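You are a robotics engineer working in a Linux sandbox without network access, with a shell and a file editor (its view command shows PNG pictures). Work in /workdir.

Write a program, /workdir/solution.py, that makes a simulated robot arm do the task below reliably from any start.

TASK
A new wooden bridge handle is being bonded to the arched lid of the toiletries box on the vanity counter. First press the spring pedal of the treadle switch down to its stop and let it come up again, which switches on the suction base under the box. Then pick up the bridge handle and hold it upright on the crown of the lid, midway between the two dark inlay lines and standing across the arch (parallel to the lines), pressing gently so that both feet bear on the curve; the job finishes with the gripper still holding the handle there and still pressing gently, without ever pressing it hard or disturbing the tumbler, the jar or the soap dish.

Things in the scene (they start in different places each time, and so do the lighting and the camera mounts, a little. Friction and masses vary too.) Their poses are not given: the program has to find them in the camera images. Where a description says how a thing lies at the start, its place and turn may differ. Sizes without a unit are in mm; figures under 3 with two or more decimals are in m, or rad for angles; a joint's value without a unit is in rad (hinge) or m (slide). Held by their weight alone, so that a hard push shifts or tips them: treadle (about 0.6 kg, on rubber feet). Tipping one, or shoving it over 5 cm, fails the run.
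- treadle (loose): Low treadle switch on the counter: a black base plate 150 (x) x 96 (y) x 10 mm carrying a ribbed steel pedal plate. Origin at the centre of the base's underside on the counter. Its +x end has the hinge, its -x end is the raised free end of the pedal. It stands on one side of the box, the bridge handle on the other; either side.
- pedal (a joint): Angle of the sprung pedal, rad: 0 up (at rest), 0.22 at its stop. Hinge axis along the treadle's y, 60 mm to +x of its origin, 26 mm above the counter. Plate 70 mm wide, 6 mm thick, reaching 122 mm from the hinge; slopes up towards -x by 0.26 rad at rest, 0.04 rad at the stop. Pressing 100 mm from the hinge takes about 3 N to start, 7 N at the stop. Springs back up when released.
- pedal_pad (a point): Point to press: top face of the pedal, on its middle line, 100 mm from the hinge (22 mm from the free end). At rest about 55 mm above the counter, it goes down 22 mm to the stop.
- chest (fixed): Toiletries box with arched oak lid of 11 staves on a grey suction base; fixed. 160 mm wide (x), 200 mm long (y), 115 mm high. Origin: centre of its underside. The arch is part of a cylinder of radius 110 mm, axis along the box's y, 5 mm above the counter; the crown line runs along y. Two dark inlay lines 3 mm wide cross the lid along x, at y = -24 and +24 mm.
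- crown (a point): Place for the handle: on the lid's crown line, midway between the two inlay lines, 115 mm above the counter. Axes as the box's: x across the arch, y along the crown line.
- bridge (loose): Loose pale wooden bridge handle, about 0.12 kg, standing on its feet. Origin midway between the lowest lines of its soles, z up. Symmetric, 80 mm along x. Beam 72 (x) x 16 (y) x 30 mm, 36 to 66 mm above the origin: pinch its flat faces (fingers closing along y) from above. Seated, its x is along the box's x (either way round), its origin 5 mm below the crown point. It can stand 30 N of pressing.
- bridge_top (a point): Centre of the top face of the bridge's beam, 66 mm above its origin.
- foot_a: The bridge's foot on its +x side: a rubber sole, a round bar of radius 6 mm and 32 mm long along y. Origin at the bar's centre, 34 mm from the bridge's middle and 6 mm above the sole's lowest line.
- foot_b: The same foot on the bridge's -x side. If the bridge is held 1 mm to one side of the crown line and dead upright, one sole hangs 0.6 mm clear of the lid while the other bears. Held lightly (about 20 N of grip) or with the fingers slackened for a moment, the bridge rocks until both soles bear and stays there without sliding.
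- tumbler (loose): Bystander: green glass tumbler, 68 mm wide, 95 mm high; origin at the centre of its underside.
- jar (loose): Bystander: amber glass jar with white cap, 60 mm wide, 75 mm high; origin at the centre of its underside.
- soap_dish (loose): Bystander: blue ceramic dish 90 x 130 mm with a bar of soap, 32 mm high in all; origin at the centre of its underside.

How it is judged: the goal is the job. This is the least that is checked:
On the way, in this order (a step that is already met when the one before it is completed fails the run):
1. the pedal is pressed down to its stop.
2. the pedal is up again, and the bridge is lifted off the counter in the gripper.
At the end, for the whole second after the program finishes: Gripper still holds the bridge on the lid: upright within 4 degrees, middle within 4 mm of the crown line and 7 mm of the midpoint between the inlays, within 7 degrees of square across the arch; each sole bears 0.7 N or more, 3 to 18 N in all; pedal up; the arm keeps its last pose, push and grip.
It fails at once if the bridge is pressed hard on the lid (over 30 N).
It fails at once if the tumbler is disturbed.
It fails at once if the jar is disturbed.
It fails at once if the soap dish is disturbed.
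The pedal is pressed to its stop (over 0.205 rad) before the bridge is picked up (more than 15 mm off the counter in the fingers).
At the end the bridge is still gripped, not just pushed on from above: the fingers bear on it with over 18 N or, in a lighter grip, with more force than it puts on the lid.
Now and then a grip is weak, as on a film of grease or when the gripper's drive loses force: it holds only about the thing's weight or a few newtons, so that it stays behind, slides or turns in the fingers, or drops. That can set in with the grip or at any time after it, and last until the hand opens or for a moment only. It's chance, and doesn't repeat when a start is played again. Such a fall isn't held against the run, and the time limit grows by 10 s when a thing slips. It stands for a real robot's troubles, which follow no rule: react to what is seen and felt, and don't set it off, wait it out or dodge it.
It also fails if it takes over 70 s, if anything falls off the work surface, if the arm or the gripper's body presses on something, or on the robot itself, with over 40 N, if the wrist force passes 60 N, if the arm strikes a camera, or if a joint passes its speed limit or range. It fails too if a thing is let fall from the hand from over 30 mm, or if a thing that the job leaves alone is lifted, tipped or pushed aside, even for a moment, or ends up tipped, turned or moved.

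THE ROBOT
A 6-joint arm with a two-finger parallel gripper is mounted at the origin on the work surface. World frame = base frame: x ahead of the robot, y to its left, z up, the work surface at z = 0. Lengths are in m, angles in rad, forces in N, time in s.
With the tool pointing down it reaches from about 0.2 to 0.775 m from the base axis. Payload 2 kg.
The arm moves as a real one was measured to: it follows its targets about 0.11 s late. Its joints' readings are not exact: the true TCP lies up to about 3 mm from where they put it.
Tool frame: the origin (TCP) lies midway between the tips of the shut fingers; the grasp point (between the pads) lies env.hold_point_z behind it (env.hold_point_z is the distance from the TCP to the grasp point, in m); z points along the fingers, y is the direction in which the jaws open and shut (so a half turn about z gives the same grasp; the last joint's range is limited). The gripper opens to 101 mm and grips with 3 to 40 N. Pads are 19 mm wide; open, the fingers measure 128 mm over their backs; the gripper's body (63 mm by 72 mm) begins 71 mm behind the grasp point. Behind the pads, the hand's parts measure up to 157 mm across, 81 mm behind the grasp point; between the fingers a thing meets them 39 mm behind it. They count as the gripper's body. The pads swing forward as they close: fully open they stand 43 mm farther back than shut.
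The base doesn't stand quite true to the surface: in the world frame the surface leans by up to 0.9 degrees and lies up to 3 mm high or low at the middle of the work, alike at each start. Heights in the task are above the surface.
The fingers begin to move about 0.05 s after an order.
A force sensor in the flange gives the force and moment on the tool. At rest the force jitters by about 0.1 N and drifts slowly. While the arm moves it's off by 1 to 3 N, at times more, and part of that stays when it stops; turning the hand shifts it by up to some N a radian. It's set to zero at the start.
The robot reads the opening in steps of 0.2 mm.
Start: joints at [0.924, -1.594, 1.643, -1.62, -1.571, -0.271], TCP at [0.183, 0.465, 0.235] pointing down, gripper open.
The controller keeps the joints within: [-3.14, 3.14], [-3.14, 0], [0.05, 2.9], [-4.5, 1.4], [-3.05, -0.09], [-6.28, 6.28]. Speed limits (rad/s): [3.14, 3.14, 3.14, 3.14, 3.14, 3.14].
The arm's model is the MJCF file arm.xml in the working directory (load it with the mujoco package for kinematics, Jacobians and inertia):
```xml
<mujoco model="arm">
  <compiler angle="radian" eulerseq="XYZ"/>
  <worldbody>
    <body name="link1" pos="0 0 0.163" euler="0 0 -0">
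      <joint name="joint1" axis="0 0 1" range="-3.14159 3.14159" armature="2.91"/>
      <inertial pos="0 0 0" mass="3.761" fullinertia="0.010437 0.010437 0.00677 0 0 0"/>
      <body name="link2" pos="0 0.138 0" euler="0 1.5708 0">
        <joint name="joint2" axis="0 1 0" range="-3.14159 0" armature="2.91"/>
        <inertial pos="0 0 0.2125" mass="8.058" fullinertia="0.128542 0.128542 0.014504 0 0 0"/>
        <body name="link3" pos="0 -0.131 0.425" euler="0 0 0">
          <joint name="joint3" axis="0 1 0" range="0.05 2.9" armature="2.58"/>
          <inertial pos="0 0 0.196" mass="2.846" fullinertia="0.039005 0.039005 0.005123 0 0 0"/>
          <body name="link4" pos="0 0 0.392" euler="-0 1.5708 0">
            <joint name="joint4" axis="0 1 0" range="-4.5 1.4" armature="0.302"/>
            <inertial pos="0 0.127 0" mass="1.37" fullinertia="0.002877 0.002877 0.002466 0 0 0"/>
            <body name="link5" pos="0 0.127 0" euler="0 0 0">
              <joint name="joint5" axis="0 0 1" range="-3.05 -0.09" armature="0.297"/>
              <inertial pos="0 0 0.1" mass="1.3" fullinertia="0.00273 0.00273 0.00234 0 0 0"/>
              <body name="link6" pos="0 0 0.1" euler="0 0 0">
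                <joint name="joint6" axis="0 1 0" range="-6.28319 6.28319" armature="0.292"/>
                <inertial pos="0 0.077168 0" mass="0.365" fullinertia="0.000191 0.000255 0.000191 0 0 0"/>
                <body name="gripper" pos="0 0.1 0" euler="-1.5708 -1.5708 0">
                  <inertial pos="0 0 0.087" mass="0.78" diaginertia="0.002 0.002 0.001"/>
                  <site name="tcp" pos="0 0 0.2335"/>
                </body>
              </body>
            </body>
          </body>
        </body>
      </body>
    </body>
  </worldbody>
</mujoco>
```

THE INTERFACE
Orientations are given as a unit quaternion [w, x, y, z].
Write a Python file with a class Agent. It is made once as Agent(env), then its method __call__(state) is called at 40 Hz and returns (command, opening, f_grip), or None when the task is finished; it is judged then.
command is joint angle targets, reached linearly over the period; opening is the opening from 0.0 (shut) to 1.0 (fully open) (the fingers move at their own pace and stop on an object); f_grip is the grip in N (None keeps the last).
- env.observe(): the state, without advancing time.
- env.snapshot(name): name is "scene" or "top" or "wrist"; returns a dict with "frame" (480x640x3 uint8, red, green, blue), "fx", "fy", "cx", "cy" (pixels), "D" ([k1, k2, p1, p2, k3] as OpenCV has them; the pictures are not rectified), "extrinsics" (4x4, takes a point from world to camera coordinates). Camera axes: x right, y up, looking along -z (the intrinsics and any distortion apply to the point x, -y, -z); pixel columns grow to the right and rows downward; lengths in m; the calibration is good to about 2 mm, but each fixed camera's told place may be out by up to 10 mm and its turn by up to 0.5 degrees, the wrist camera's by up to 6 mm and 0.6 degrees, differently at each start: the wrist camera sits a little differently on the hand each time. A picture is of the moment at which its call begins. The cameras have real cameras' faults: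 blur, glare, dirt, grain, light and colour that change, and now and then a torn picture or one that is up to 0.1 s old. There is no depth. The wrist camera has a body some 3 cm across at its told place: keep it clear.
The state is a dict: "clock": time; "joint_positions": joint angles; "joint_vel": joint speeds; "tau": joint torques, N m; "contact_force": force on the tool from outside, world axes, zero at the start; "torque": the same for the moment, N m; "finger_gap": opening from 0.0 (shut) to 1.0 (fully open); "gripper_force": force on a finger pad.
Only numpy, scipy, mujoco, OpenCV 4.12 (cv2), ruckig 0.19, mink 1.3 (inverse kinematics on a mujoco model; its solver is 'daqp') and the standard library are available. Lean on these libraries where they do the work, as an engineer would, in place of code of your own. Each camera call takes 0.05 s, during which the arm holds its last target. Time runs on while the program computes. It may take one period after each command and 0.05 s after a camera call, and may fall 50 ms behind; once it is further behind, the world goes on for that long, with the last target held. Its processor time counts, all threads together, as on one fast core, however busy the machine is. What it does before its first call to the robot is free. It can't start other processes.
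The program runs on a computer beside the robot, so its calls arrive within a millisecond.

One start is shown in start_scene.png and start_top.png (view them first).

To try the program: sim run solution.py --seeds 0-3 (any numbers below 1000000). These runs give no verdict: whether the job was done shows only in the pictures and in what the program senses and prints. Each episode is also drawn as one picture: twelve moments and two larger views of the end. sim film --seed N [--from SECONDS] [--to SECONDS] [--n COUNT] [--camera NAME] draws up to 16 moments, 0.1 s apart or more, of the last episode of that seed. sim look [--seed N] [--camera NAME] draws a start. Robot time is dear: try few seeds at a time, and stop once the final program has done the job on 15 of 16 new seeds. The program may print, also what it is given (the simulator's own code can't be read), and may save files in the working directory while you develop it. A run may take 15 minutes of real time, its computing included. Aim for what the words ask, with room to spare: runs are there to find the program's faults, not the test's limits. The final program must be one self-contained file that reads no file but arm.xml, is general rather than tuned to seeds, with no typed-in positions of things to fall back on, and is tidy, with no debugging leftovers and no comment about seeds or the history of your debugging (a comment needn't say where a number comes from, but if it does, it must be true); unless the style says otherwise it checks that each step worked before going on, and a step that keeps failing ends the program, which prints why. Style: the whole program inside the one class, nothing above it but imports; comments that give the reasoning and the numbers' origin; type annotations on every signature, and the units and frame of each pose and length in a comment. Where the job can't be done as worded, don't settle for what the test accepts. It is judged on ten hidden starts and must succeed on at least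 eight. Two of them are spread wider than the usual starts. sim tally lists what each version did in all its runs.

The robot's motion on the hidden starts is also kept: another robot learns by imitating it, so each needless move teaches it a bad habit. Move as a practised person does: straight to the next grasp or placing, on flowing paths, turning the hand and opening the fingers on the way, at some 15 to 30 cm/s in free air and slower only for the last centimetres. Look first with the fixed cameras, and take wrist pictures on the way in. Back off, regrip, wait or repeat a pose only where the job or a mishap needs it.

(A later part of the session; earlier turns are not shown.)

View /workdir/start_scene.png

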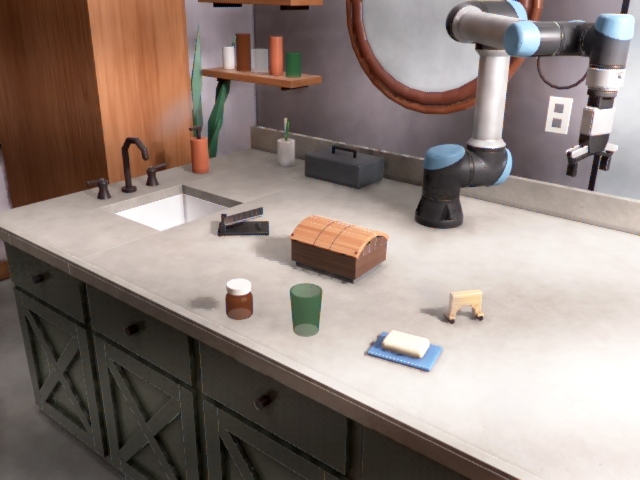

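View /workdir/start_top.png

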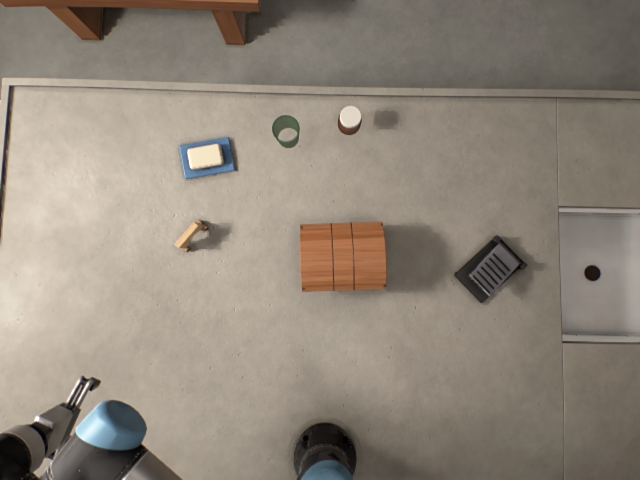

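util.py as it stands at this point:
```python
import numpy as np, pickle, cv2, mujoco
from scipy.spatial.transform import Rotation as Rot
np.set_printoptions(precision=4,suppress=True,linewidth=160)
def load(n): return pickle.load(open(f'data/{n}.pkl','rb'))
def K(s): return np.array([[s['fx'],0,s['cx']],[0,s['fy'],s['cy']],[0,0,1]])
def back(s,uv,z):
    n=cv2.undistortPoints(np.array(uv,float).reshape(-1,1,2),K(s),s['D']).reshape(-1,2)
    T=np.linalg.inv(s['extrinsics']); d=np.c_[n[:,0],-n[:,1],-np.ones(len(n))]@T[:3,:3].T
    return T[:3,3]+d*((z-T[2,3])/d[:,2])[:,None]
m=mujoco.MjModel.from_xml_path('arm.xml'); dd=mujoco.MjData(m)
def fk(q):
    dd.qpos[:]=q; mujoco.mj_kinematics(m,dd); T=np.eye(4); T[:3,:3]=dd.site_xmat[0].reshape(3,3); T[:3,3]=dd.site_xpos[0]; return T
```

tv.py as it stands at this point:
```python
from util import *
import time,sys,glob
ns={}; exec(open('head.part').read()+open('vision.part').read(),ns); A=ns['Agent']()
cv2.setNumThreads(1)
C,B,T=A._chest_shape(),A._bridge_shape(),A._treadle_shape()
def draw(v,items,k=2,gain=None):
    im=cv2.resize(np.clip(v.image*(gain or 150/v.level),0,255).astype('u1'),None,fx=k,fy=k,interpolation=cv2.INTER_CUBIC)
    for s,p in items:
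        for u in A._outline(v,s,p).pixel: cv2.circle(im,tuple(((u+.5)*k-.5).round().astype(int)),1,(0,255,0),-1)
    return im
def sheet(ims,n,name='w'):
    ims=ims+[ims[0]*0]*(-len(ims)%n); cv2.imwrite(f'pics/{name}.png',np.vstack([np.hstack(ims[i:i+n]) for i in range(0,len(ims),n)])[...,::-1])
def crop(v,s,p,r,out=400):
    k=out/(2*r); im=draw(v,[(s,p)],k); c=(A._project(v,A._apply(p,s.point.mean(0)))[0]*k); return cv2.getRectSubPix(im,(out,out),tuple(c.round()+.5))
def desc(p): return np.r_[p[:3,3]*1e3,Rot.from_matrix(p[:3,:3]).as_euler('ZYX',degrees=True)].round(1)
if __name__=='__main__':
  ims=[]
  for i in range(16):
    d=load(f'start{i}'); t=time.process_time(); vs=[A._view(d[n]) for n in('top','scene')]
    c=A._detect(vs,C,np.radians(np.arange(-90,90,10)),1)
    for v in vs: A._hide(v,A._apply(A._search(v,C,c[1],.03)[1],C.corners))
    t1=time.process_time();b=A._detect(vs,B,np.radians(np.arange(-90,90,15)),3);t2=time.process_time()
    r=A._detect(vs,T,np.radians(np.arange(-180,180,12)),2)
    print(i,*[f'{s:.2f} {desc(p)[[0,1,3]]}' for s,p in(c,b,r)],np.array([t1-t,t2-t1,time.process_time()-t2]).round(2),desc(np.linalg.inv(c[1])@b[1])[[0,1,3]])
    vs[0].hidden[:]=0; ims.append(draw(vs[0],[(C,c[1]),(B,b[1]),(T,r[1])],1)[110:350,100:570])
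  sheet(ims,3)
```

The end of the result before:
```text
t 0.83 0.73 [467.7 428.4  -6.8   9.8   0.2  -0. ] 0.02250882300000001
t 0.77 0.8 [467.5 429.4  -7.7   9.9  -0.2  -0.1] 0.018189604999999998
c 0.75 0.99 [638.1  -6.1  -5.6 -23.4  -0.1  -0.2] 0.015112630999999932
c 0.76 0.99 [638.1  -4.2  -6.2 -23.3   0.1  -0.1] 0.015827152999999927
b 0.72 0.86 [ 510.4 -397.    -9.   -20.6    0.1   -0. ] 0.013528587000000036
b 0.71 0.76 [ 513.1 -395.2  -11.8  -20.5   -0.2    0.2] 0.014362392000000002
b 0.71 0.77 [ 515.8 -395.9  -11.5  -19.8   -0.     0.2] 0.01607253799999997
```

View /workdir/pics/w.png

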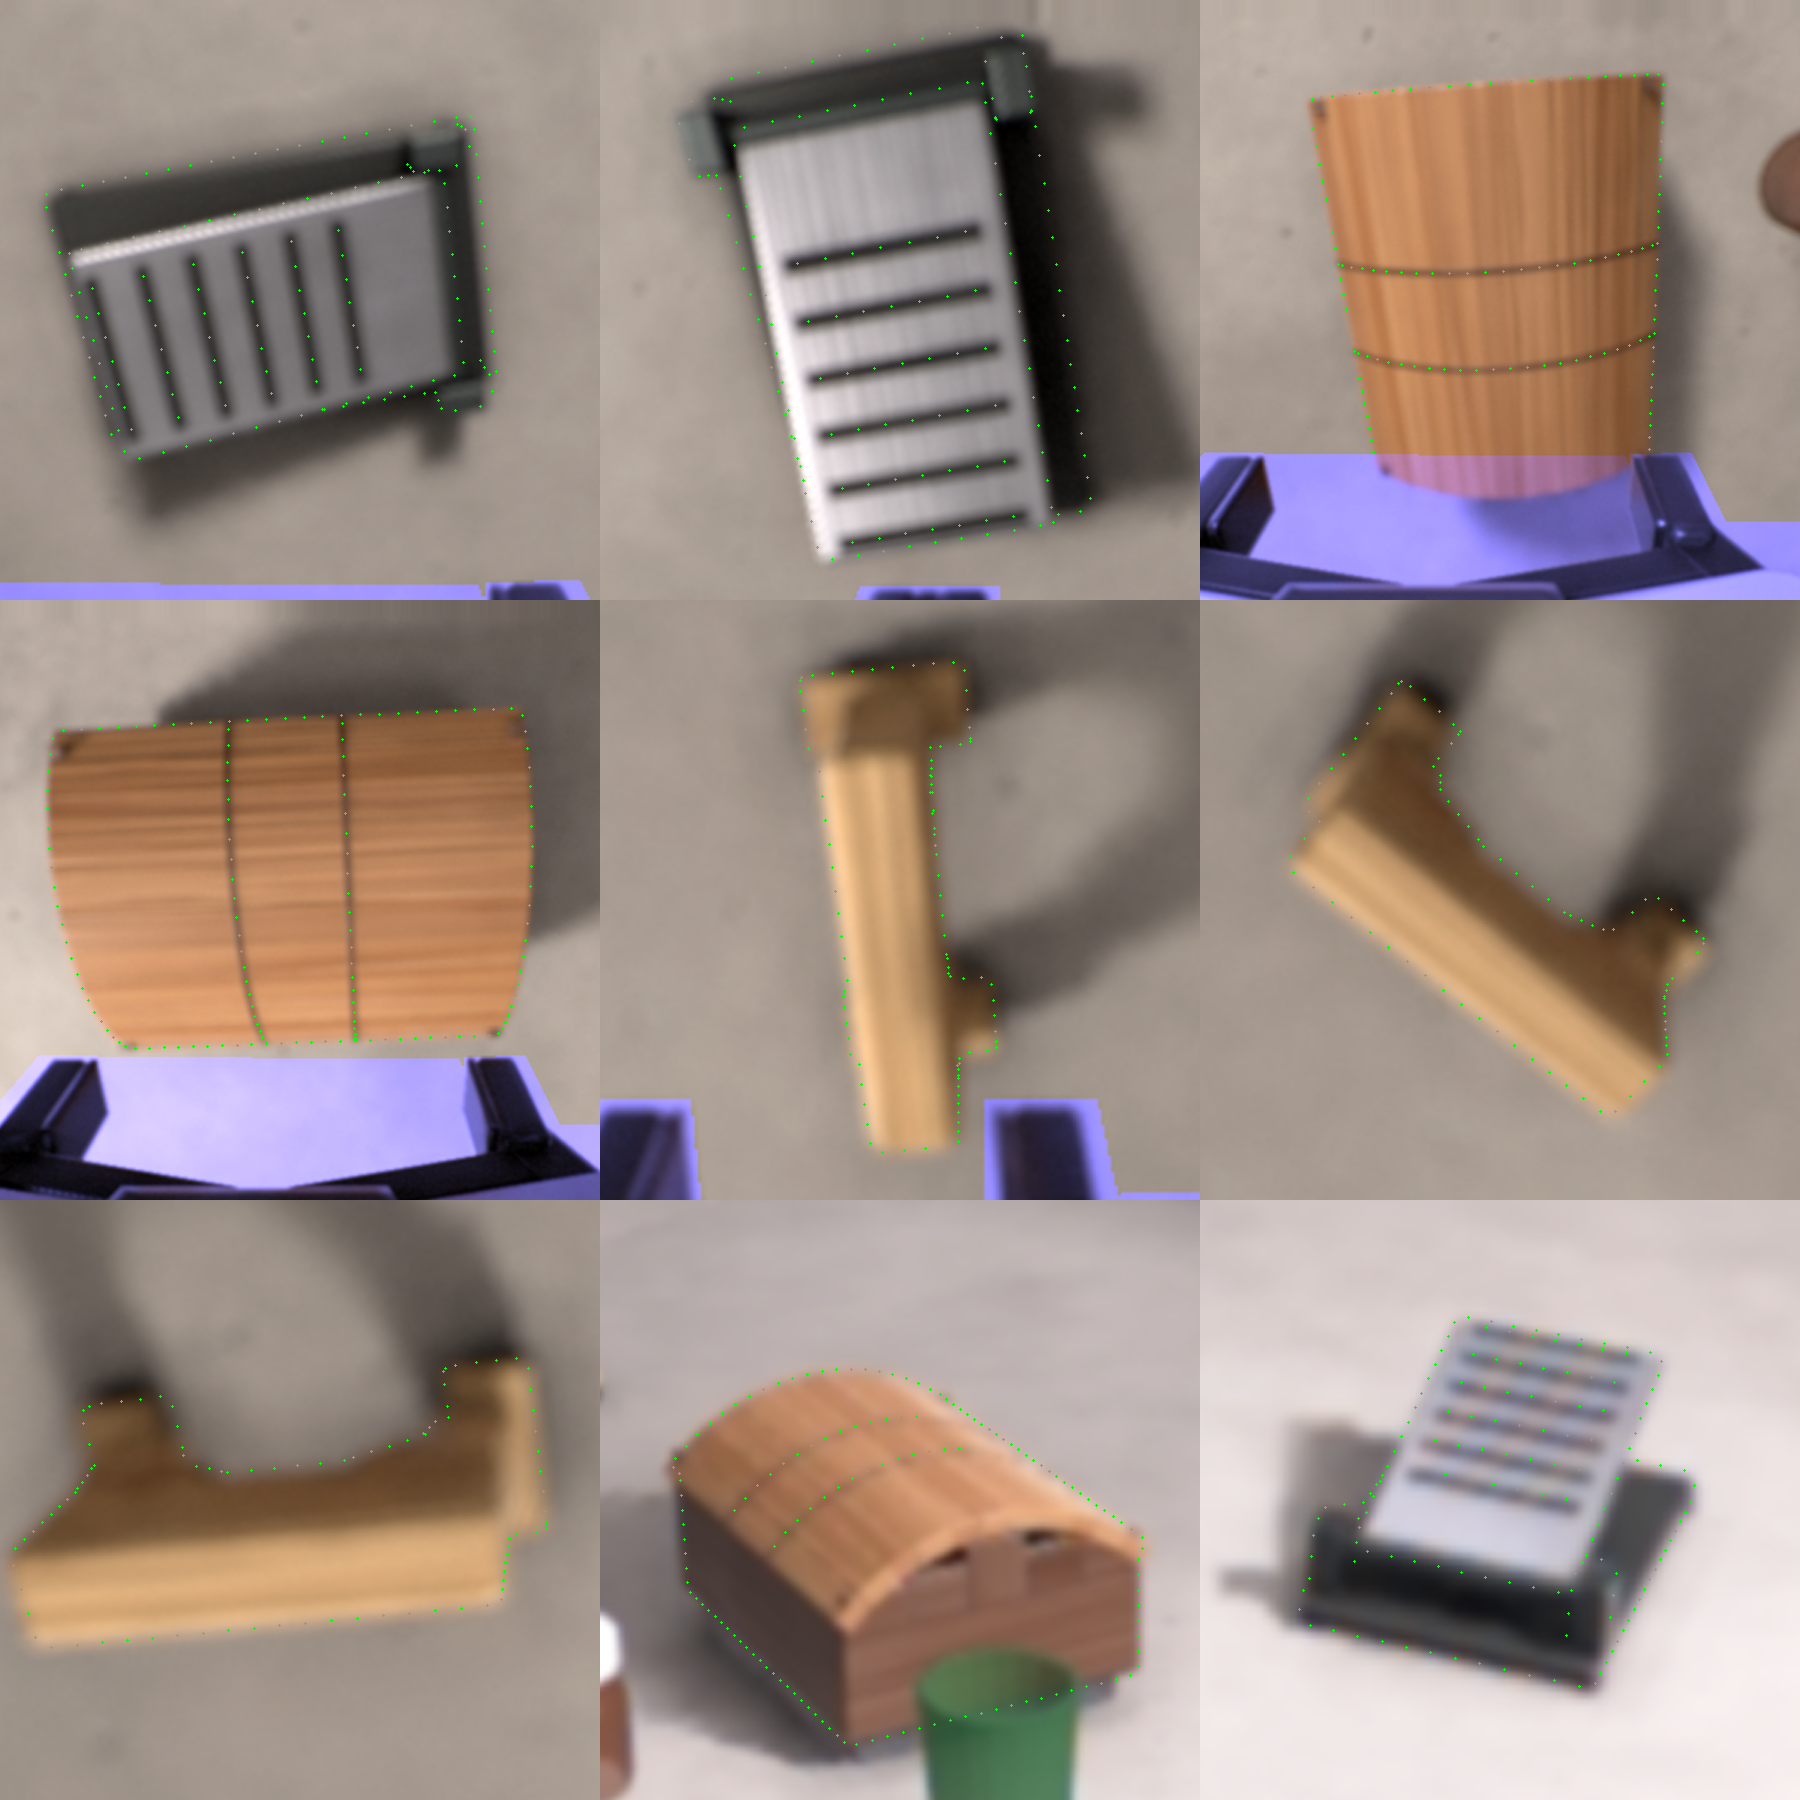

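```bash
cd /workdir; python - <<'E'
s=open('vision.part').read()
s=s.replace("self._block((-122, 0), (-35, 35), (-3, 3))","self._block((-122, -6), (-35, 35), (-3, 3))")
s=s.replace("self._block((-38, 38), (-38, 38), (-130, -84))","self._block((-20, 20), (-38, 38), (-130, -95))")
s=s.replace('''    def _hand_parts(''','''    def _fingertip_shape(self) -> SimpleNamespace:
        """The fully open fingertips in the tool frame: 19 mm wide, 101 mm apart, 43 mm behind the TCP."""
        shape = self._shape([self._block((-9.5, 9.5), (side * 50.5, side * 64), (-73, -43)) for side in (-1, 1)],
                            0.0015, False)
        joined = shape.point[:, 2] < -0.060  # farther back the links join on, and there is no outline
        shape.left[joined] = shape.right[joined]
        return shape

    def _hand_parts(''')
open('vision.part','w').write(s)
E
cat > tf.py <<'E'
from tv import *
F=A._fingertip_shape(); ims=[];R=[]
for i in range(16):
    d=load(f'start{i}'); v=A._view(d['wrist']); v.stride=2; tool=fk(d['st']['joint_positions'])
    sc,p=A._search(v,F,tool,.012); q,p=A._fit(v,F,p,(.004,.004,.004,.003,.003,.005),(7,4,3,3))
    R.append(desc(np.linalg.inv(tool)@p));print(i,round(sc,2),round(q,2),R[-1]); ims.append(draw(v,[(F,p)],2)[540:780,140:1040])
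print(np.mean(R,0),np.std(R,0)); sheet(ims[:10],2)
E
python tf.py
```

View /workdir/pics/w.png

```text
0 0.92 0.74 [-3.5  1.6 -4.6 -0.  -0.   0. ]
1 0.91 0.77 [-2.  -4.2 -4.2  0.  -0.   0. ]
2 0.9 0.66 [-5.7  1.  -1.4  0.  -0.  -0. ]
3 0.89 0.62 [-0.2  0.1 -4.4 -0.  -0.   0. ]
4 0.84 0.74 [-0.2 -0.   2.5 -0.1 -0.   0. ]
5 0.91 0.68 [ 3.4  1.5  0.8  0.1 -0.  -0. ]
6 0.77 0.72 [ 0.5  2.  -6.9 -0.1 -0.   0. ]
7 0.91 0.74 [-0.6 -1.7 -3.5 -0.  -0.   0. ]
8 0.91 0.65 [-2.6 -1.9 -2.8  0.1 -0.  -0. ]
9 0.9 0.72 [-0.3  2.5 -3.5 -0.  -0.   0. ]
10 0.84 0.74 [-4.9 -3.9  0.3 -0.1  0.   0. ]
11 0.86 0.67 [-6.1  2.  -0.4  0.  -0.  -0. ]
12 0.7 0.73 [ 2.8 -0.7 -6.2  0.1 -0.  -0. ]
13 0.9 0.65 [-0.9  3.3 -4.2 -0.1 -0.   0. ]
14 0.91 0.7 [-2.6  1.2 -3.7  0.  -0.  -0. ]
15 0.82 0.65 [ 0.4 -5.4 -5.6 -0.2 -0.   0.1]
[-1.4062 -0.1625 -2.9875 -0.0188  0.      0.0063] [2.6574 2.5122 2.5683 0.0808 0.     0.0242]
```

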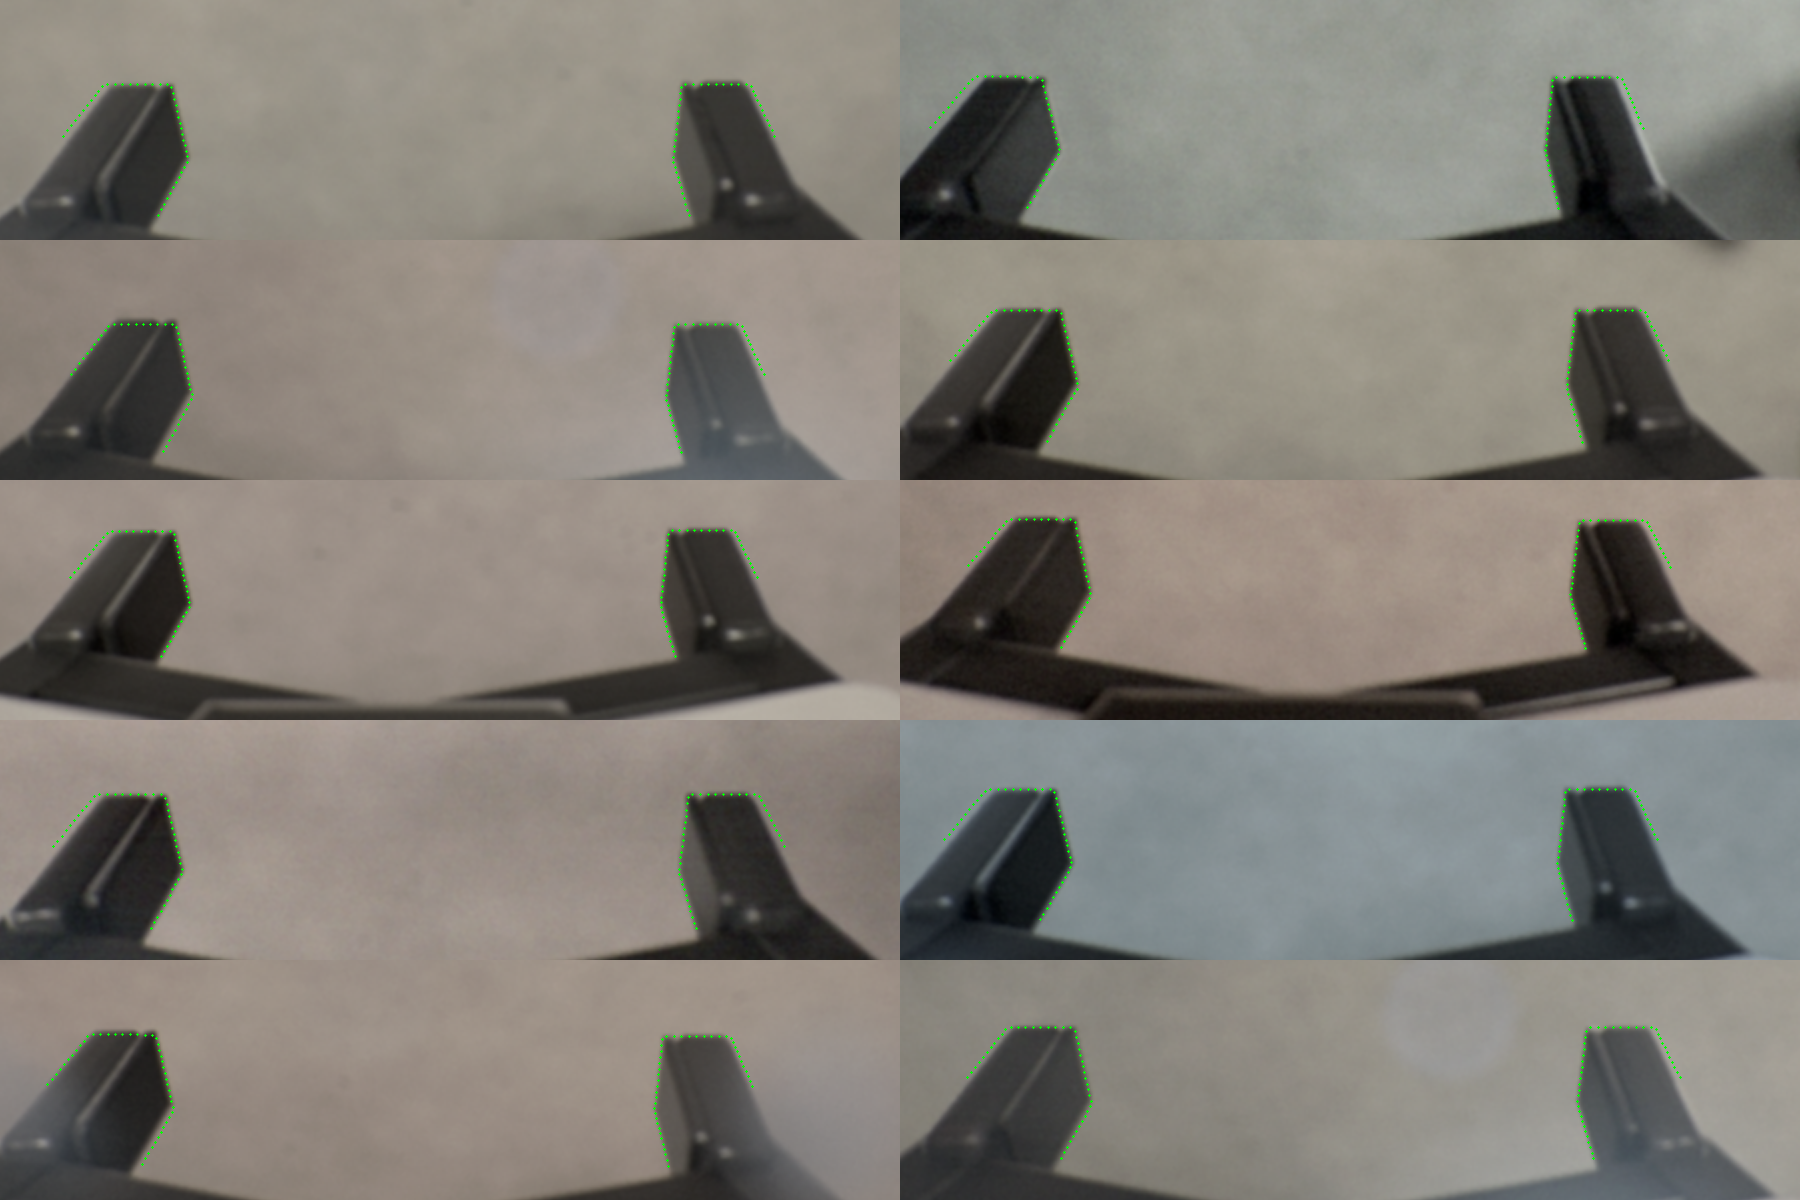

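```bash
cd /workdir; cat > tf2.py <<'E'
from tv import *
D=[load(f'start{i}') for i in range(16)]; V=[A._view(d['wrist']) for d in D]; tool=fk(D[0]['st']['joint_positions'])
def mk(w,b):
    s=A._shape([A._block((-w,w),(k*50.4,k*b),(-73,-43)) for k in(-1,1)],.0015,False); j=s.point[:,2]<-.06; s.left[j]=s.right[j]; return s
def cal(F,v):
    v.stride=2; sc,p=A._search(v,F,tool,.012); q,p=A._fit(v,F,p,(.006,.006,.006,.003,.003,.006),(7,4,3,3)); return q,np.linalg.inv(tool)@p
for w in (9.2,9.5,9.8,10.1):
  for b in (61.5,62,62.5,63):
    F=mk(w,b); r=[cal(F,v) for v in V]; print(w,b,np.mean([q for q,_ in r]).round(3),np.mean([desc(p) for _,p in r],0)[:3])
o,l=load('survey')
P={'c':(C,A._pose((.629,-.003,0),np.radians(-24.5)),200),'b':(B,A._pose((.5015,-.3928,0),np.radians(-23.6)),90),'t':(T,A._pose((.463,.426,0),np.radians(9.2)),130)}
E=cal(mk(9.8,62.3),V[4])[1]; print(desc(E))
for (s,st),k in zip(o,'ttccbbb'):
    v=A._view(s); v.stride=2; tl=fk(st['joint_positions']); v.pose=tl@np.linalg.inv(tl@E)@v.pose
    for p in A._hand_parts(st['finger_gap']*.101): A._hide(v,A._apply(tl,p))
    sh,p,r=P[k]; sc,p=A._search(v,sh,p,.025); q,p=A._fit(v,sh,p,(.02,.02,.02,.005,.005,.1),(7,4,3,3))
    print(k,round(sc,2),round(q,2),desc(p))
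    if k=='b':
        ol=A._outline(v,sh,p); off,_=A._edge_offsets(v,ol,True,4); z=ol.point[:,2]; x=abs(ol.point[:,0]); y=abs(ol.point[:,1])
        for n,mm in dict(topside=(z>.065)&(y>.0079),topend=(z>.065)&(y<.0079),vert=(z<.065)&(z>.037),leg=(z<.036)&(z>.0155)&(x>.03),inner=(z<.0365)&(z>.0155)&(x<.03),shoeout=(x>.0405)&(y<.0159),shoeside=y>.0159).items():
            if mm.any(): print('   ',n,mm.sum(),np.median(off[mm]).round(2),end='')
        print()
E
python tf2.py
```

```text
9.2 61.5 0.832 [-0.2937 -0.1375 -3.5625]
9.2 62 0.951 [-0.375  -0.1062 -3.5813]
9.2 62.5 0.988 [-0.6625 -0.125  -3.3688]
9.2 63 0.988 [-0.975  -0.1875 -3.15  ]
9.5 61.5 0.858 [-0.2125 -0.1188 -3.6938]
9.5 62 0.959 [-0.5    -0.0938 -3.6812]
9.5 62.5 0.962 [-0.875 -0.1   -3.45 ]
9.5 63 0.912 [-1.25   -0.1625 -3.2   ]
9.8 61.5 0.84 [-0.2375 -0.0625 -3.6875]
9.8 62 0.916 [-0.7    -0.0375 -3.7812]
9.8 62.5 0.855 [-1.1812 -0.0812 -3.4625]
9.8 63 0.858 [-1.65   -0.1312 -3.1562]
10.1 61.5 0.798 [-0.3875  0.0063 -3.775 ]
10.1 62 0.833 [-0.975   0.0313 -3.85  ]
10.1 62.5 0.846 [-1.525  -0.0437 -3.45  ]
10.1 63 0.768 [-1.9937 -0.1062 -3.1188]
[-0.   0.2  1.9 -0.2 -0.   0. ]
t 0.83 0.74 [467.7 428.3  -5.1   9.6   0.   -0. ]
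t 0.77 0.79 [467.6 429.5  -5.3   9.7  -0.1  -0. ]
c 0.84 0.99 [638.   -5.7  -3.8 -23.6  -0.   -0.1]
c 0.84 0.99 [638.3  -4.1  -4.3 -23.5   0.   -0.1]
b 0.72 0.86 [ 510.4 -396.9   -7.4  -20.8    0.    -0. ]
    topside 15 -0.13    topend 4 0.21    vert 8 -0.41    leg 3 -0.29    inner 22 -0.27    shoeout 10 0.3    shoeside 24 -0.84
b 0.72 0.76 [ 513.3 -395.   -11.1  -20.5   -0.     0. ]
    topside 18 -0.14    topend 7 2.42    vert 8 -0.15    leg 2 1.41    inner 17 -1.19    shoeout 11 0.26    shoeside 15 -0.54
b 0.74 0.76 [ 516.  -395.9  -10.8  -20.3   -0.     0. ]
    topside 18 -0.19    topend 4 2.77    vert 16 -0.27    leg 3 0.59    inner 18 -1.07    shoeout 11 0.95    shoeside 16 0.0
```

```bash
cd /workdir; sed -i 's/self._block((-9.5, 9.5), (side \* 50.5, side \* 64), (-73, -43))/self._block((-9.3, 9.3), (side * 50.6, side * 63), (-73, -43))/' vision.part; cat > tb.py <<'E'
from tv import *
o,l=load('survey'); V=[]
for s,st in o[4:]:
    v=A._view(s); v.stride=2; tl=fk(st['joint_positions']); v.pose=tl@np.linalg.inv(tl@A._pose((0,0,.002)))@v.pose
    for p in A._hand_parts(st['finger_gap']*.101): A._hide(v,A._apply(tl,p))
    V.append((v,A._search(v,B,A._pose((.51,-.396,-.004),np.radians(-20.5)),.02)[1],(.02,.02,.02,.005,.005,.1),1))
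for i,(x,y,a) in {5:(.562,.412,-22),6:(.539,.364,-75),8:(.524,.349,-24),14:(.408,.448,-63),15:(.539,.248,-89),11:(.466,.304,2)}.items():
    v=A._view(load(f'start{i}')['scene']); V.append((v,A._search(v,B,A._pose((x,y,0),np.radians(a)),.03)[1],(.003,.003,.003,.005,.005,.1),.5))
def mk(p):
    parts=[A._block((-36,36),(-8,8),(36,66))]
    for s in(-1,1):
        parts+=[q*(s,1,1) for q in(A._prism([(p[0],38),(p[1],38),(p[2],p[10]),(p[3],p[10])],8),A._prism([(p[4],36),(p[0]+3,36),(p[0]+3,p[5])],p[11]),A._block((p[6],p[7]),(-p[8],p[8]),(p[9],p[10])))]
    return A._shape(parts,.002,True)
def cost(p,pr=False):
    b=mk(p);c=0
    for v,p0,d,w in V:
        q,ps=A._fit(v,b,p0,d,(4,3,3)); off,_=A._edge_offsets(v,A._outline(v,b,ps),True,3); c+=w*np.mean(np.log1p((off/.7)**2))
        if pr: print(q,desc(ps))
    return c
p=np.array([22,35.5,39,26,12,26,27,41,15,9,15,7.]); c=cost(p,True)
for st in(2,1,1,.5):
    for i in range(12):
        for s in(-st,st):
            q=p.copy();q[i]+=s;k=cost(q)
            if k<c:p,c=q,k;break
    print(p,c)
cost(p,True)
E
OMP_NUM_THREADS=1 python tb.py
```

```text
0.8614457831325302 [ 510.5 -397.    -7.3  -20.7   -0.    -0. ]
0.6975308641975309 [ 512.5 -396.5   -7.5  -20.6   -0.1   -0. ]
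0.7298850574712644 [ 515.  -397.1   -7.5  -19.7   -0.    -0.1]
0.9166666666666666 [560.2 406.5  -0.3 -19.5  -0.1  -0. ]
0.835 [564.6 369.2  -4.2 -75.7  -0.   -0. ]
0.6666666666666666 [558.8 366.5  -0.1 -18.1  -0.   -0. ]
0.8374384236453202 [431.  450.8  -1.3 -67.3  -0.    0. ]
0.865979381443299 [554.7 259.2  -1.1 -94.4   0.1  -0. ]
0.953757225433526 [461.4 310.2  -1.5   2.1  -0.   -0.1]
[20.  35.5 37.  24.  10.  24.  27.  41.  15.   9.  17.   7. ] 4.556767953634486
[21.  34.5 38.  24.  11.  25.  27.  41.  15.  10.  17.   7. ] 4.488866162794555
[21.  35.5 39.  24.  11.  25.  27.  41.  15.  11.  18.   7. ] 4.416148128454048
[21.  35.5 39.  24.5 11.  25.  27.  41.  15.5 11.5 18.   7. ] 4.345081271475616
0.9573170731707317 [ 510.7 -397.3   -7.3  -20.6   -0.    -0.1]
0.8024691358024691 [ 512.7 -396.1   -8.5  -20.6   -0.1   -0.1]
0.7816091954022989 [ 515.  -396.7   -8.6  -19.7    0.1   -0.1]
0.9402173913043478 [560.8 406.5  -1.2 -20.4  -0.1  -0. ]
0.7878787878787878 [564.1 369.6  -4.1 -75.5  -0.   -0. ]
0.7127659574468085 [559.4 366.6  -1.6 -20.6  -0.   -0. ]
0.8823529411764706 [430.9 450.7  -1.2 -63.    0.    0. ]
0.9067357512953368 [554.6 259.3  -1.5 -93.1   0.1  -0. ]
0.9590643274853801 [462.4 310.4  -2.6   2.1  -0.   -0. ]
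```

```bash
cd /workdir; python - <<'E'
s=open('vision.part').read()
s=s.replace("[(20, 38), (36, 38), (39, 15), (24, 15)], 8)","[(21, 38), (35.5, 38), (39, 17), (24.5, 17)], 8)")
s=s.replace("[(10, 36), (24, 36), (24, 24)], 8)","[(11, 36), (24, 36), (24, 25)], 7)")
s=s.replace("self._block((26, 41), (-16, 16), (9, 15))","self._block((27, 41), (-15.5, 15.5), (11, 17.5))")
old=s[s.index("        best = (0.0, np.eye(4))"):]
s=s.replace(old,'''        tries = [self._search(views[0], shape, self._pose(place, yaw), 0.03) for place in places for yaw in turns]
        ranked = []
        for k in np.argsort([-score for score, _ in tries])[:10]:
            pose = self._fit(views[0], shape, tries[k][1], (0.01, 0.01, 1e-4, 1e-4, 1e-4, 0.2), (3, 2))[1]
            # The second camera must agree, to within the two cameras' errors of mounting.
            ranked.append(((self._search(views[0], shape, pose, 0.002)[0]
                            + self._search(views[1], shape, pose, 0.03)[0]) / 2, pose))
        return max(ranked, key=itemgetter(0), default=(0.0, np.eye(4)))
''')
open('vision.part','w').write(s)
h=open('head.part').read().replace("from types","from collections import deque\nfrom operator import itemgetter\nfrom types").replace("from scipy.spatial import","from ruckig import InputParameter, Ruckig, Trajectory\nfrom scipy.spatial import")
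open('head.part','w').write(h)
E
sed -i 's/np.arange(-180,180,12)),2)/np.arange(-180,180,12)),4)/' tv.py; OMP_NUM_THREADS=1 python tv.py
cat > main.part <<'E'
    PERIOD = 0.025
    FULL_GAP = 0.101
    CLEAR = 0.140
    GRIP_HEIGHT = 0.051
    PRESS = 9.0

    def __init__(self, env: Any) -> None:
        cv2.setNumThreads(1)
        self.env = env
        self.model = mujoco.MjModel.from_xml_path("arm.xml")
        self.data = mujoco.MjData(self.model)
        self.chest_shape, self.bridge_shape = self._chest_shape(), self._bridge_shape()
        self.treadle_shape, self.fingertip_shape = self._treadle_shape(), self._fingertip_shape()
        self.state = env.observe()
        self.joints = np.array(self.state["joint_positions"])
        self.goal = np.r_[self._tool()[:3, 3], self._yaw(self._tool()), 0.0]
        self.strokes = []
        self.time = 0.0
        self.opening, self.grip = self.FULL_GAP, 30.0
        self.mount = np.eye(4)
        self.wrenches = deque(maxlen=40)
        self.job = self._job()

    def __call__(self, state: dict) -> Optional[tuple[np.ndarray, float, float]]:
        self.state = state
        self.wrenches.append(np.r_[state["contact_force"], state["torque"]])
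        try:
            next(self.job)
        except StopIteration:
            return None
        self.time += self.PERIOD
        self.strokes = [s for s in self.strokes if s.end > self.time]
        return self._solve(self._target()), self.opening / self.FULL_GAP, self.grip

    def _job(self):
        views = [self._view(self.env.snapshot(n)) for n in ("top", "scene")]
        _, self.chest = self._detect(views, self.chest_shape, np.radians(np.arange(-90, 90, 10)), 1)
        for v in views:
            self._hide(v, self._apply(self._search(v, self.chest_shape, self.chest, .03)[1], self.chest_shape.corners))
        _, self.bridge = self._detect(views, self.bridge_shape, np.radians(np.arange(-90, 90, 15)), 3)
        _, self.treadle = self._detect(views, self.treadle_shape, np.radians(np.arange(-180, 180, 12)), 4)
        v = self._view(self.env.snapshot("wrist")); v.stride = 2; tool = self._tool()
        q, p = self._fit(v, self.fingertip_shape, self._search(v, self.fingertip_shape, tool, .012)[1], (.006, .006, .006, .003, .003, .006))
        self.mount = np.linalg.inv(p) @ tool
        yb = self._nearest(self._yaw(self.bridge), 0.6)
        self.opening = 0
        yield from self._travel(np.r_[self._apply(self.treadle, (-.031, 0, .085)), (self.goal[3] + yb) / 2, 0])
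        v = self._wrist_view()
        q, p = self._fit(v, self.treadle_shape, self._search(v, self.treadle_shape, self.treadle, .025)[1], (.01, .01, .01, .005, .005, .1))
        d = p[:3, 3] - self.treadle[:3, 3]; print('treadle', q, d); self.treadle = p
        self.bridge[:2, 3] += d[:2] * .8; self.chest[:2, 3] += d[:2] * .8
        self._stroke(np.r_[self._apply(p, (-.031, 0, .06)), self.goal[3:]], .1)
        yield from self._settle(0.1)
        zero = self._wrench(6)
        self._stroke(np.r_[self._apply(p, (-.035, 0, .04)), self.goal[3:]], .04)
        yield from self._settle(0.1)
        while self._wrench(1)[2] - zero[2] < 11:
            self.goal[2] -= .008 * self.PERIOD
            yield
        for _ in range(12): yield
        self._stroke(self.goal + (0, 0, .03, 0, 0), .1)
        yield from self._settle(0.2)
        self.opening = .038
        yield from self._travel(np.r_[self._apply(self.bridge, (0, 0, .082)), yb, 0])
        v = self._wrist_view()
        q, p = self._fit(v, self.bridge_shape, self._search(v, self.bridge_shape, self.bridge, .025)[1], (.01, .01, .005, .005, .005, .1))
        print('bridge', q, p[:3, 3] - self.bridge[:3, 3])
        g = np.r_[self._apply(p, (0, 0, .037)), self._nearest(self._yaw(p), yb), 0]
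        self._stroke(np.r_[g[:2], self.goal[2], g[3:]]); self._stroke(g, .1)
        yield from self._settle(0)
        self.opening = 0
        for _ in range(20): yield
        v = self._wrist_view()
        q, p = self._fit(v, self.bridge_shape, p, (.01, .01, .005, .005, .005, .1))
        held = np.linalg.inv(self._tool()) @ p; print('held', q, held[:3, 3])
        yc = self._nearest(self._yaw(self.chest), yb)
        yield from self._travel(np.r_[self._apply(self.chest, (0, 0, .177)), yc, 0], .037)
        v = self._wrist_view()
        q, p = self._fit(v, self.chest_shape, self._search(v, self.chest_shape, self.chest, .025)[1], (.01, .01, .01, .01, .01, .1))
        print('chest', q, p[:3, 3] - self.chest[:3, 3]); self.chest = p
        yc = self._nearest(self._yaw(p), yc)
        g = np.r_[self._apply(p, (0, 0, .115)) - self._apply(self._pose((0, 0, 0), yc, 0, np.pi), held[:3, 3]), yc, 0]
        self._stroke(g, .1); self.grip = 22
        yield from self._settle(0)
        for _ in range(8): yield
        zero = self._wrench(4)
        for _ in range(110):
            self.goal[2] -= .0006 * self.PERIOD * (9 - self._wrench(1)[2] + zero[2])
            yield
        self._wrist_view()

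E
cat > motion.part <<'E'
    # ------------------------------------------------------------------ moving and feeling

    def _tool(self, joints: Optional[np.ndarray] = None) -> np.ndarray:
        """The tool's pose (m, world frame) at these joint angles (rad), by default the measured ones."""
        self.data.qpos[:] = self.state["joint_positions"] if joints is None else joints
        mujoco.mj_kinematics(self.model, self.data)
        site, pose = self.data.site("tcp"), np.eye(4)
        pose[:3, :3], pose[:3, 3] = site.xmat.reshape(3, 3), site.xpos
        return pose

    def _solve(self, station: np.ndarray) -> np.ndarray:
        """Joint angles (rad) for a station. It is close to the last one, so two Newton steps do."""
        wanted = self._pose(station[:3], station[3], station[4], np.pi)
        jacobian = np.zeros((6, 6))
        for _ in range(2):
            pose = self._tool(self.joints)
            mujoco.mj_comPos(self.model, self.data)
            mujoco.mj_jacSite(self.model, self.data, jacobian[:3], jacobian[3:], self.model.site("tcp").id)
            turn = Rotation.from_matrix(wanted[:3, :3] @ pose[:3, :3].T).as_rotvec()
            error = np.r_[wanted[:3, 3] - pose[:3, 3], turn]
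            step = np.linalg.solve(jacobian.T @ jacobian + 1e-5 * np.eye(6), jacobian.T @ error)
            step /= max(1.0, np.abs(step).max() / (1.3 * self.PERIOD))  # two steps: 2.6 of the 3.14 rad/s
            self.joints = np.clip(self.joints + step, *(self.model.jnt_range + (0.02, -0.02)).T)
        return self.joints

    @staticmethod
    def _nearest(yaw: float, to: float) -> float:
        """The heading (rad, world frame) a whole number of half turns from `yaw` that is nearest `to`."""
        return to + (yaw - to + np.pi / 2) % np.pi - np.pi / 2

    def _stroke(self, station: np.ndarray, speed: float = 0.28, delay: float = 0.0) -> SimpleNamespace:
        """Add a straight, jerk-limited move from the goal so far to `station`, at up to `speed` m/s.

        It begins in `delay` s. Strokes that overlap in time add up, which rounds the path's corners.
        """
        change = station - self.goal
        length = max(np.linalg.norm(change[:3]), 0.2 * np.abs(change[3:]).max(), 1e-6)  # 1 rad counts as 0.2 m
        wish, profile = InputParameter(1), Trajectory(1)
        wish.target_position, wish.max_velocity = [length], [speed]
        wish.max_acceleration, wish.max_jerk = [0.8], [5.0]  # m/s^2 and m/s^3: full speed in half a second
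        Ruckig(1).calculate(wish, profile)
        stroke = SimpleNamespace(change=change, length=length, profile=profile,
                                 end=self.time + delay + profile.duration)
        self.strokes.append(stroke)
        self.goal = np.array(station, float)
        return stroke

    @staticmethod
    def _time_to_cover(stroke: SimpleNamespace, distance: float) -> float:
        """The time (s) a stroke takes over its first, and so also over its last, `distance` m."""
        times = np.linspace(0, stroke.profile.duration, 40)
        return float(np.interp(distance, [stroke.profile.at_time(t)[0][0] for t in times], times))

    def _target(self) -> np.ndarray:
        """The station to command now: the goal less what the (symmetric) strokes have still to go."""
        return self.goal - sum(s.change / s.length * s.profile.at_time(min(s.end - self.time, s.profile.duration))[0][0]
                               for s in self.strokes)

    def _settle(self, early: float = 0.0) -> Generator:
        """Let the strokes run until `early` s before their end; if negative, that long beyond it."""
        end = max([s.end for s in self.strokes], default=self.time) - early
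        while self.time < end:
            yield

    def _travel(self, station: np.ndarray, hang: float = 0.0) -> Generator:
        self._arc(station, hang)
        yield from self._settle()

    def _arc(self, station: np.ndarray, hang: float = 0.0) -> None:
        """Start one rounded move up, across and down to `station`, with a load `hang` m below the TCP."""
        height = self.CLEAR + hang
        up = self._stroke(np.r_[self.goal[:2], max(self.goal[2], height), self.goal[3:]])
        across = self._stroke(np.r_[station[:2], max(station[2], height), station[3:]])
        down = self._stroke(station)
        # While more than 15 mm below the clear height, stay within 15 mm of the start or of the end.
        corner = self._time_to_cover(across, 0.015)
        across.end += max(0.0, self._time_to_cover(up, up.length - 0.015) - corner)
        down.end = max(across.end - corner + self._time_to_cover(down, down.length - 0.015), across.end, down.end)

    def _wrench(self, count: int) -> np.ndarray:
        """Force (N) and moment (N m) on the tool in world axes, as the mean of the last `count` readings."""
        return np.mean(list(self.wrenches)[-count:], axis=0)

    def _gap(self) -> float:
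        """The distance between the pads (m)."""
        return self.state["finger_gap"] * self.FULL_GAP

    def _wrist_view(self) -> SimpleNamespace:
        """A wrist picture with the mount corrected, the hand masked and the tool's pose (m, world frame)."""
        self.state = self.env.observe()
        view, tool = self._view(self.env.snapshot("wrist")), self._tool()
        view.pose, view.tool, view.stride = tool @ self.mount @ np.linalg.inv(tool) @ view.pose, tool, 2
        for part in self._hand_parts(self._gap()):
            self._hide(view, self._apply(tool, part))
        return view

E
cat > log.part <<'E'

import pickle
np.set_printoptions(precision=4,suppress=True,linewidth=150)
Base=Agent
class Env:
    def __init__(s,e): s.e=e; s.hold_point_z=e.hold_point_z; s.shots=[]
    def observe(s): return s.e.observe()
    def snapshot(s,n):
        st=s.e.observe(); r=s.e.snapshot(n); s.shots.append((n,r,st)); return r
class Agent(Base):
    def __init__(s,env):
        s.L=[]; super().__init__(Env(env))
    def __call__(s,st):
        r=super().__call__(st); s.L.append((st,s._target(),s.opening,s.grip))
        if len(s.L)==1: s.key=int(s.env.shots[0][1]['frame'].sum()); print('KEY',s.key)
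        if r is None: pickle.dump(dict(L=s.L,shots=s.env.shots,**{k:getattr(s,k,None) for k in('mount','chest','bridge','treadle','held')}),open(f'data/k{s.key}.pkl','wb'))
        return r
E
cat > go.sh <<'E'
#!/bin/bash
cat head.part main.part motion.part vision.part > solution.py; cat solution.py log.part $2 > dev.py
sim run dev.py --seeds $1 > run.log; grep -v -e KEY -e printed: run.log
python - <<'P'
import re,os
for b in re.split(r'(?m)^(?=seed \d+:)',open('run.log').read()):
    m=re.match(r'seed (\d+):',b); k=re.search(r'KEY (\d+)',b)
    if m and k and os.path.exists(f'data/k{k[1]}.pkl'): os.rename(f'data/k{k[1]}.pkl',f'data/run{m[1]}.pkl')
P
E
chmod +x go.sh; ./go.sh 3-4
cat > pl.py <<'E'
from util import *
import sys
L=load('run'+sys.argv[1])['L']; a,b,k=float(sys.argv[2]),float(sys.argv[3]),int(sys.argv[4])
for st,y,o,g in L[::k]:
    if a<=st['clock']<=b:
        T=fk(st['joint_positions']); R=Rot.from_euler('z',-y[3]).as_matrix()
        print(f"{st['clock']:.2f} cmd {y[2]*1e3:.2f} z {T[2,3]*1e3:.2f}",((T[:2,3]-y[:2])*1e3).round(2),(R@st['contact_force']).round(1),(R@st['torque']).round(3),round(st['finger_gap']*101,1),round(st['gripper_force'],1))
E
```

```text
0 0.62 [575.8 -66.4 -28. ] 0.54 [ 564.5 -258.1   88. ] 0.69 [581.8 323.1 -28.8] [0.17 0.17 0.43] [  80.1 -174.6  116. ]
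1 0.78 [452.4  88.7  25.8] 0.74 [ 428.  -248.9    5.4] 0.76 [511.5 440.4 -12.8] [0.19 0.2  0.44] [-168.6 -293.4  -20.3]
2 0.71 [557.9  69.4 -23.4] 0.75 [ 401.6 -415.2   29.5] 0.73 [565.4 336.3 -22.9] [0.19 0.2  0.49] [  49.1 -506.8   52.9]
3 0.80 [439.1  -0.7   4.6] 0.77 [ 421.1 -328.1  -71.2] 0.38 [ 745.4  269.6 -105.3] [0.19 0.18 0.45] [ -44.2 -324.9  -75.8]
4 0.71 [629.1  -3.1 -24.5] 0.77 [ 501.7 -392.3  -22.8] 0.79 [463.  426.3   9.3] [0.17 0.19 0.53] [  45.3 -407.1    1.7]
5 0.70 [563.7 -38.8 -12.7] 0.66 [562.2 411.9 -22.7] 0.62 [ 512.  -406.9  -22.8] [0.14 0.18 0.4 ] [-100.3  439.5  -10.1]
6 0.68 [531.   74.7  -6.9] 0.72 [539.2 363.6 -74.9] 0.69 [ 536.8 -259.5   18.9] [0.2  0.19 0.53] [-26.4 287.8 -68.1]
7 0.76 [501.1 -79.2 -15.5] 0.73 [ 571.4 -335.7   23.6] 0.72 [548.9 286.1 -26.7] [0.2  0.19 0.48] [ 136.2 -228.4   39.1]
8 0.82 [559.4 -22.1  16.2] 0.63 [524.  348.7 -24.5] 0.64 [ 430.4 -440.4  -32.3] [0.19 0.18 0.41] [ 69.6 365.9 -40.8]
9 0.76 [622.4 -22.1  15.7] 0.58 [643.2 276.5 -27.7] 0.64 [ 397.9 -442.3  -55.6] [0.18 0.18 0.46] [100.8 281.8 -43.4]
10 0.77 [511.9 -87.4 -20.3] 0.71 [ 526.1 -331.7   85.1] 0.76 [540.8 243.  -34.9] [0.16 0.21 0.52] [  98.2 -224.2  105.4]
11 0.71 [597.2 -16.4 -26.8] 0.26 [720.6 318.  -72.5] 0.68 [ 478.3 -437.7  -25. ] [0.18 0.2  0.44] [-40.6 354.2 -45.7]
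12 0.70 [588.1 -63.6 -18.7] 0.35 [ 482.3 -223.9   34.8] 0.78 [564.4 244.9 -23.3] [0.15 0.17 0.48] [ -48.8 -185.8   53.5]
13 0.66 [551.3 -60.4 -13.7] 0.61 [ 571.7 -232.5   -9.7] 0.73 [488.2 274.8  20.3] [0.19 0.17 0.42] [  60.6 -162.4    4. ]
14 0.69 [657.9  51.3  20.7] 0.63 [407.7 448.5 -61.9] 0.62 [ 468.5 -260.6  -37.3] [0.16 0.19 0.46] [-93.5 460.1 -82.6]
15 0.78 [508.5   2.5 -25.9] 0.69 [537.  248.2 -83.9] 0.70 [ 449.1 -246.4    0.6] [0.18 0.17 0.47] [-81.8 233.4 -58. ]
seed 3: ran (19.04 s, 0.62 s of it while the program computed)
  peaks (forces smoothed over 0.04 s; joint_speed as a share of its limit): {'wrist_N': 15.87, 'joint_speed': 0.3}
    treadle 0.3894736842105263 [ 0.0012  0.0118 -0.0011]
    bridge 0.8260869565217391 [ 0.0001 -0.005  -0.0055]
    held 0.8478260869565217 [ 0.0002 -0.      0.0364]
    chest 0.9545454545454546 [ 0.0014 -0.0045 -0.0033]
seed 4: ran (18.03 s, 0.63 s of it while the program computed)
  peaks (forces smoothed over 0.04 s; joint_speed as a share of its limit): {'wrist_N': 21.43, 'joint_speed': 0.2}
    treadle 0.6258992805755396 [ 0.0052  0.0028 -0.0034]
    bridge 0.8604651162790697 [ 0.005  -0.0076 -0.0049]
    held 0.7555555555555555 [-0.0006 -0.0006  0.0376]
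    chest 0.9528301886792453 [ 0.005  -0.0033 -0.0036]
seed 3 drawn, picture: /workdir/pics/film_19_3.png
seed 4 drawn, picture: /workdir/pics/film_19_4.png
2 run
```

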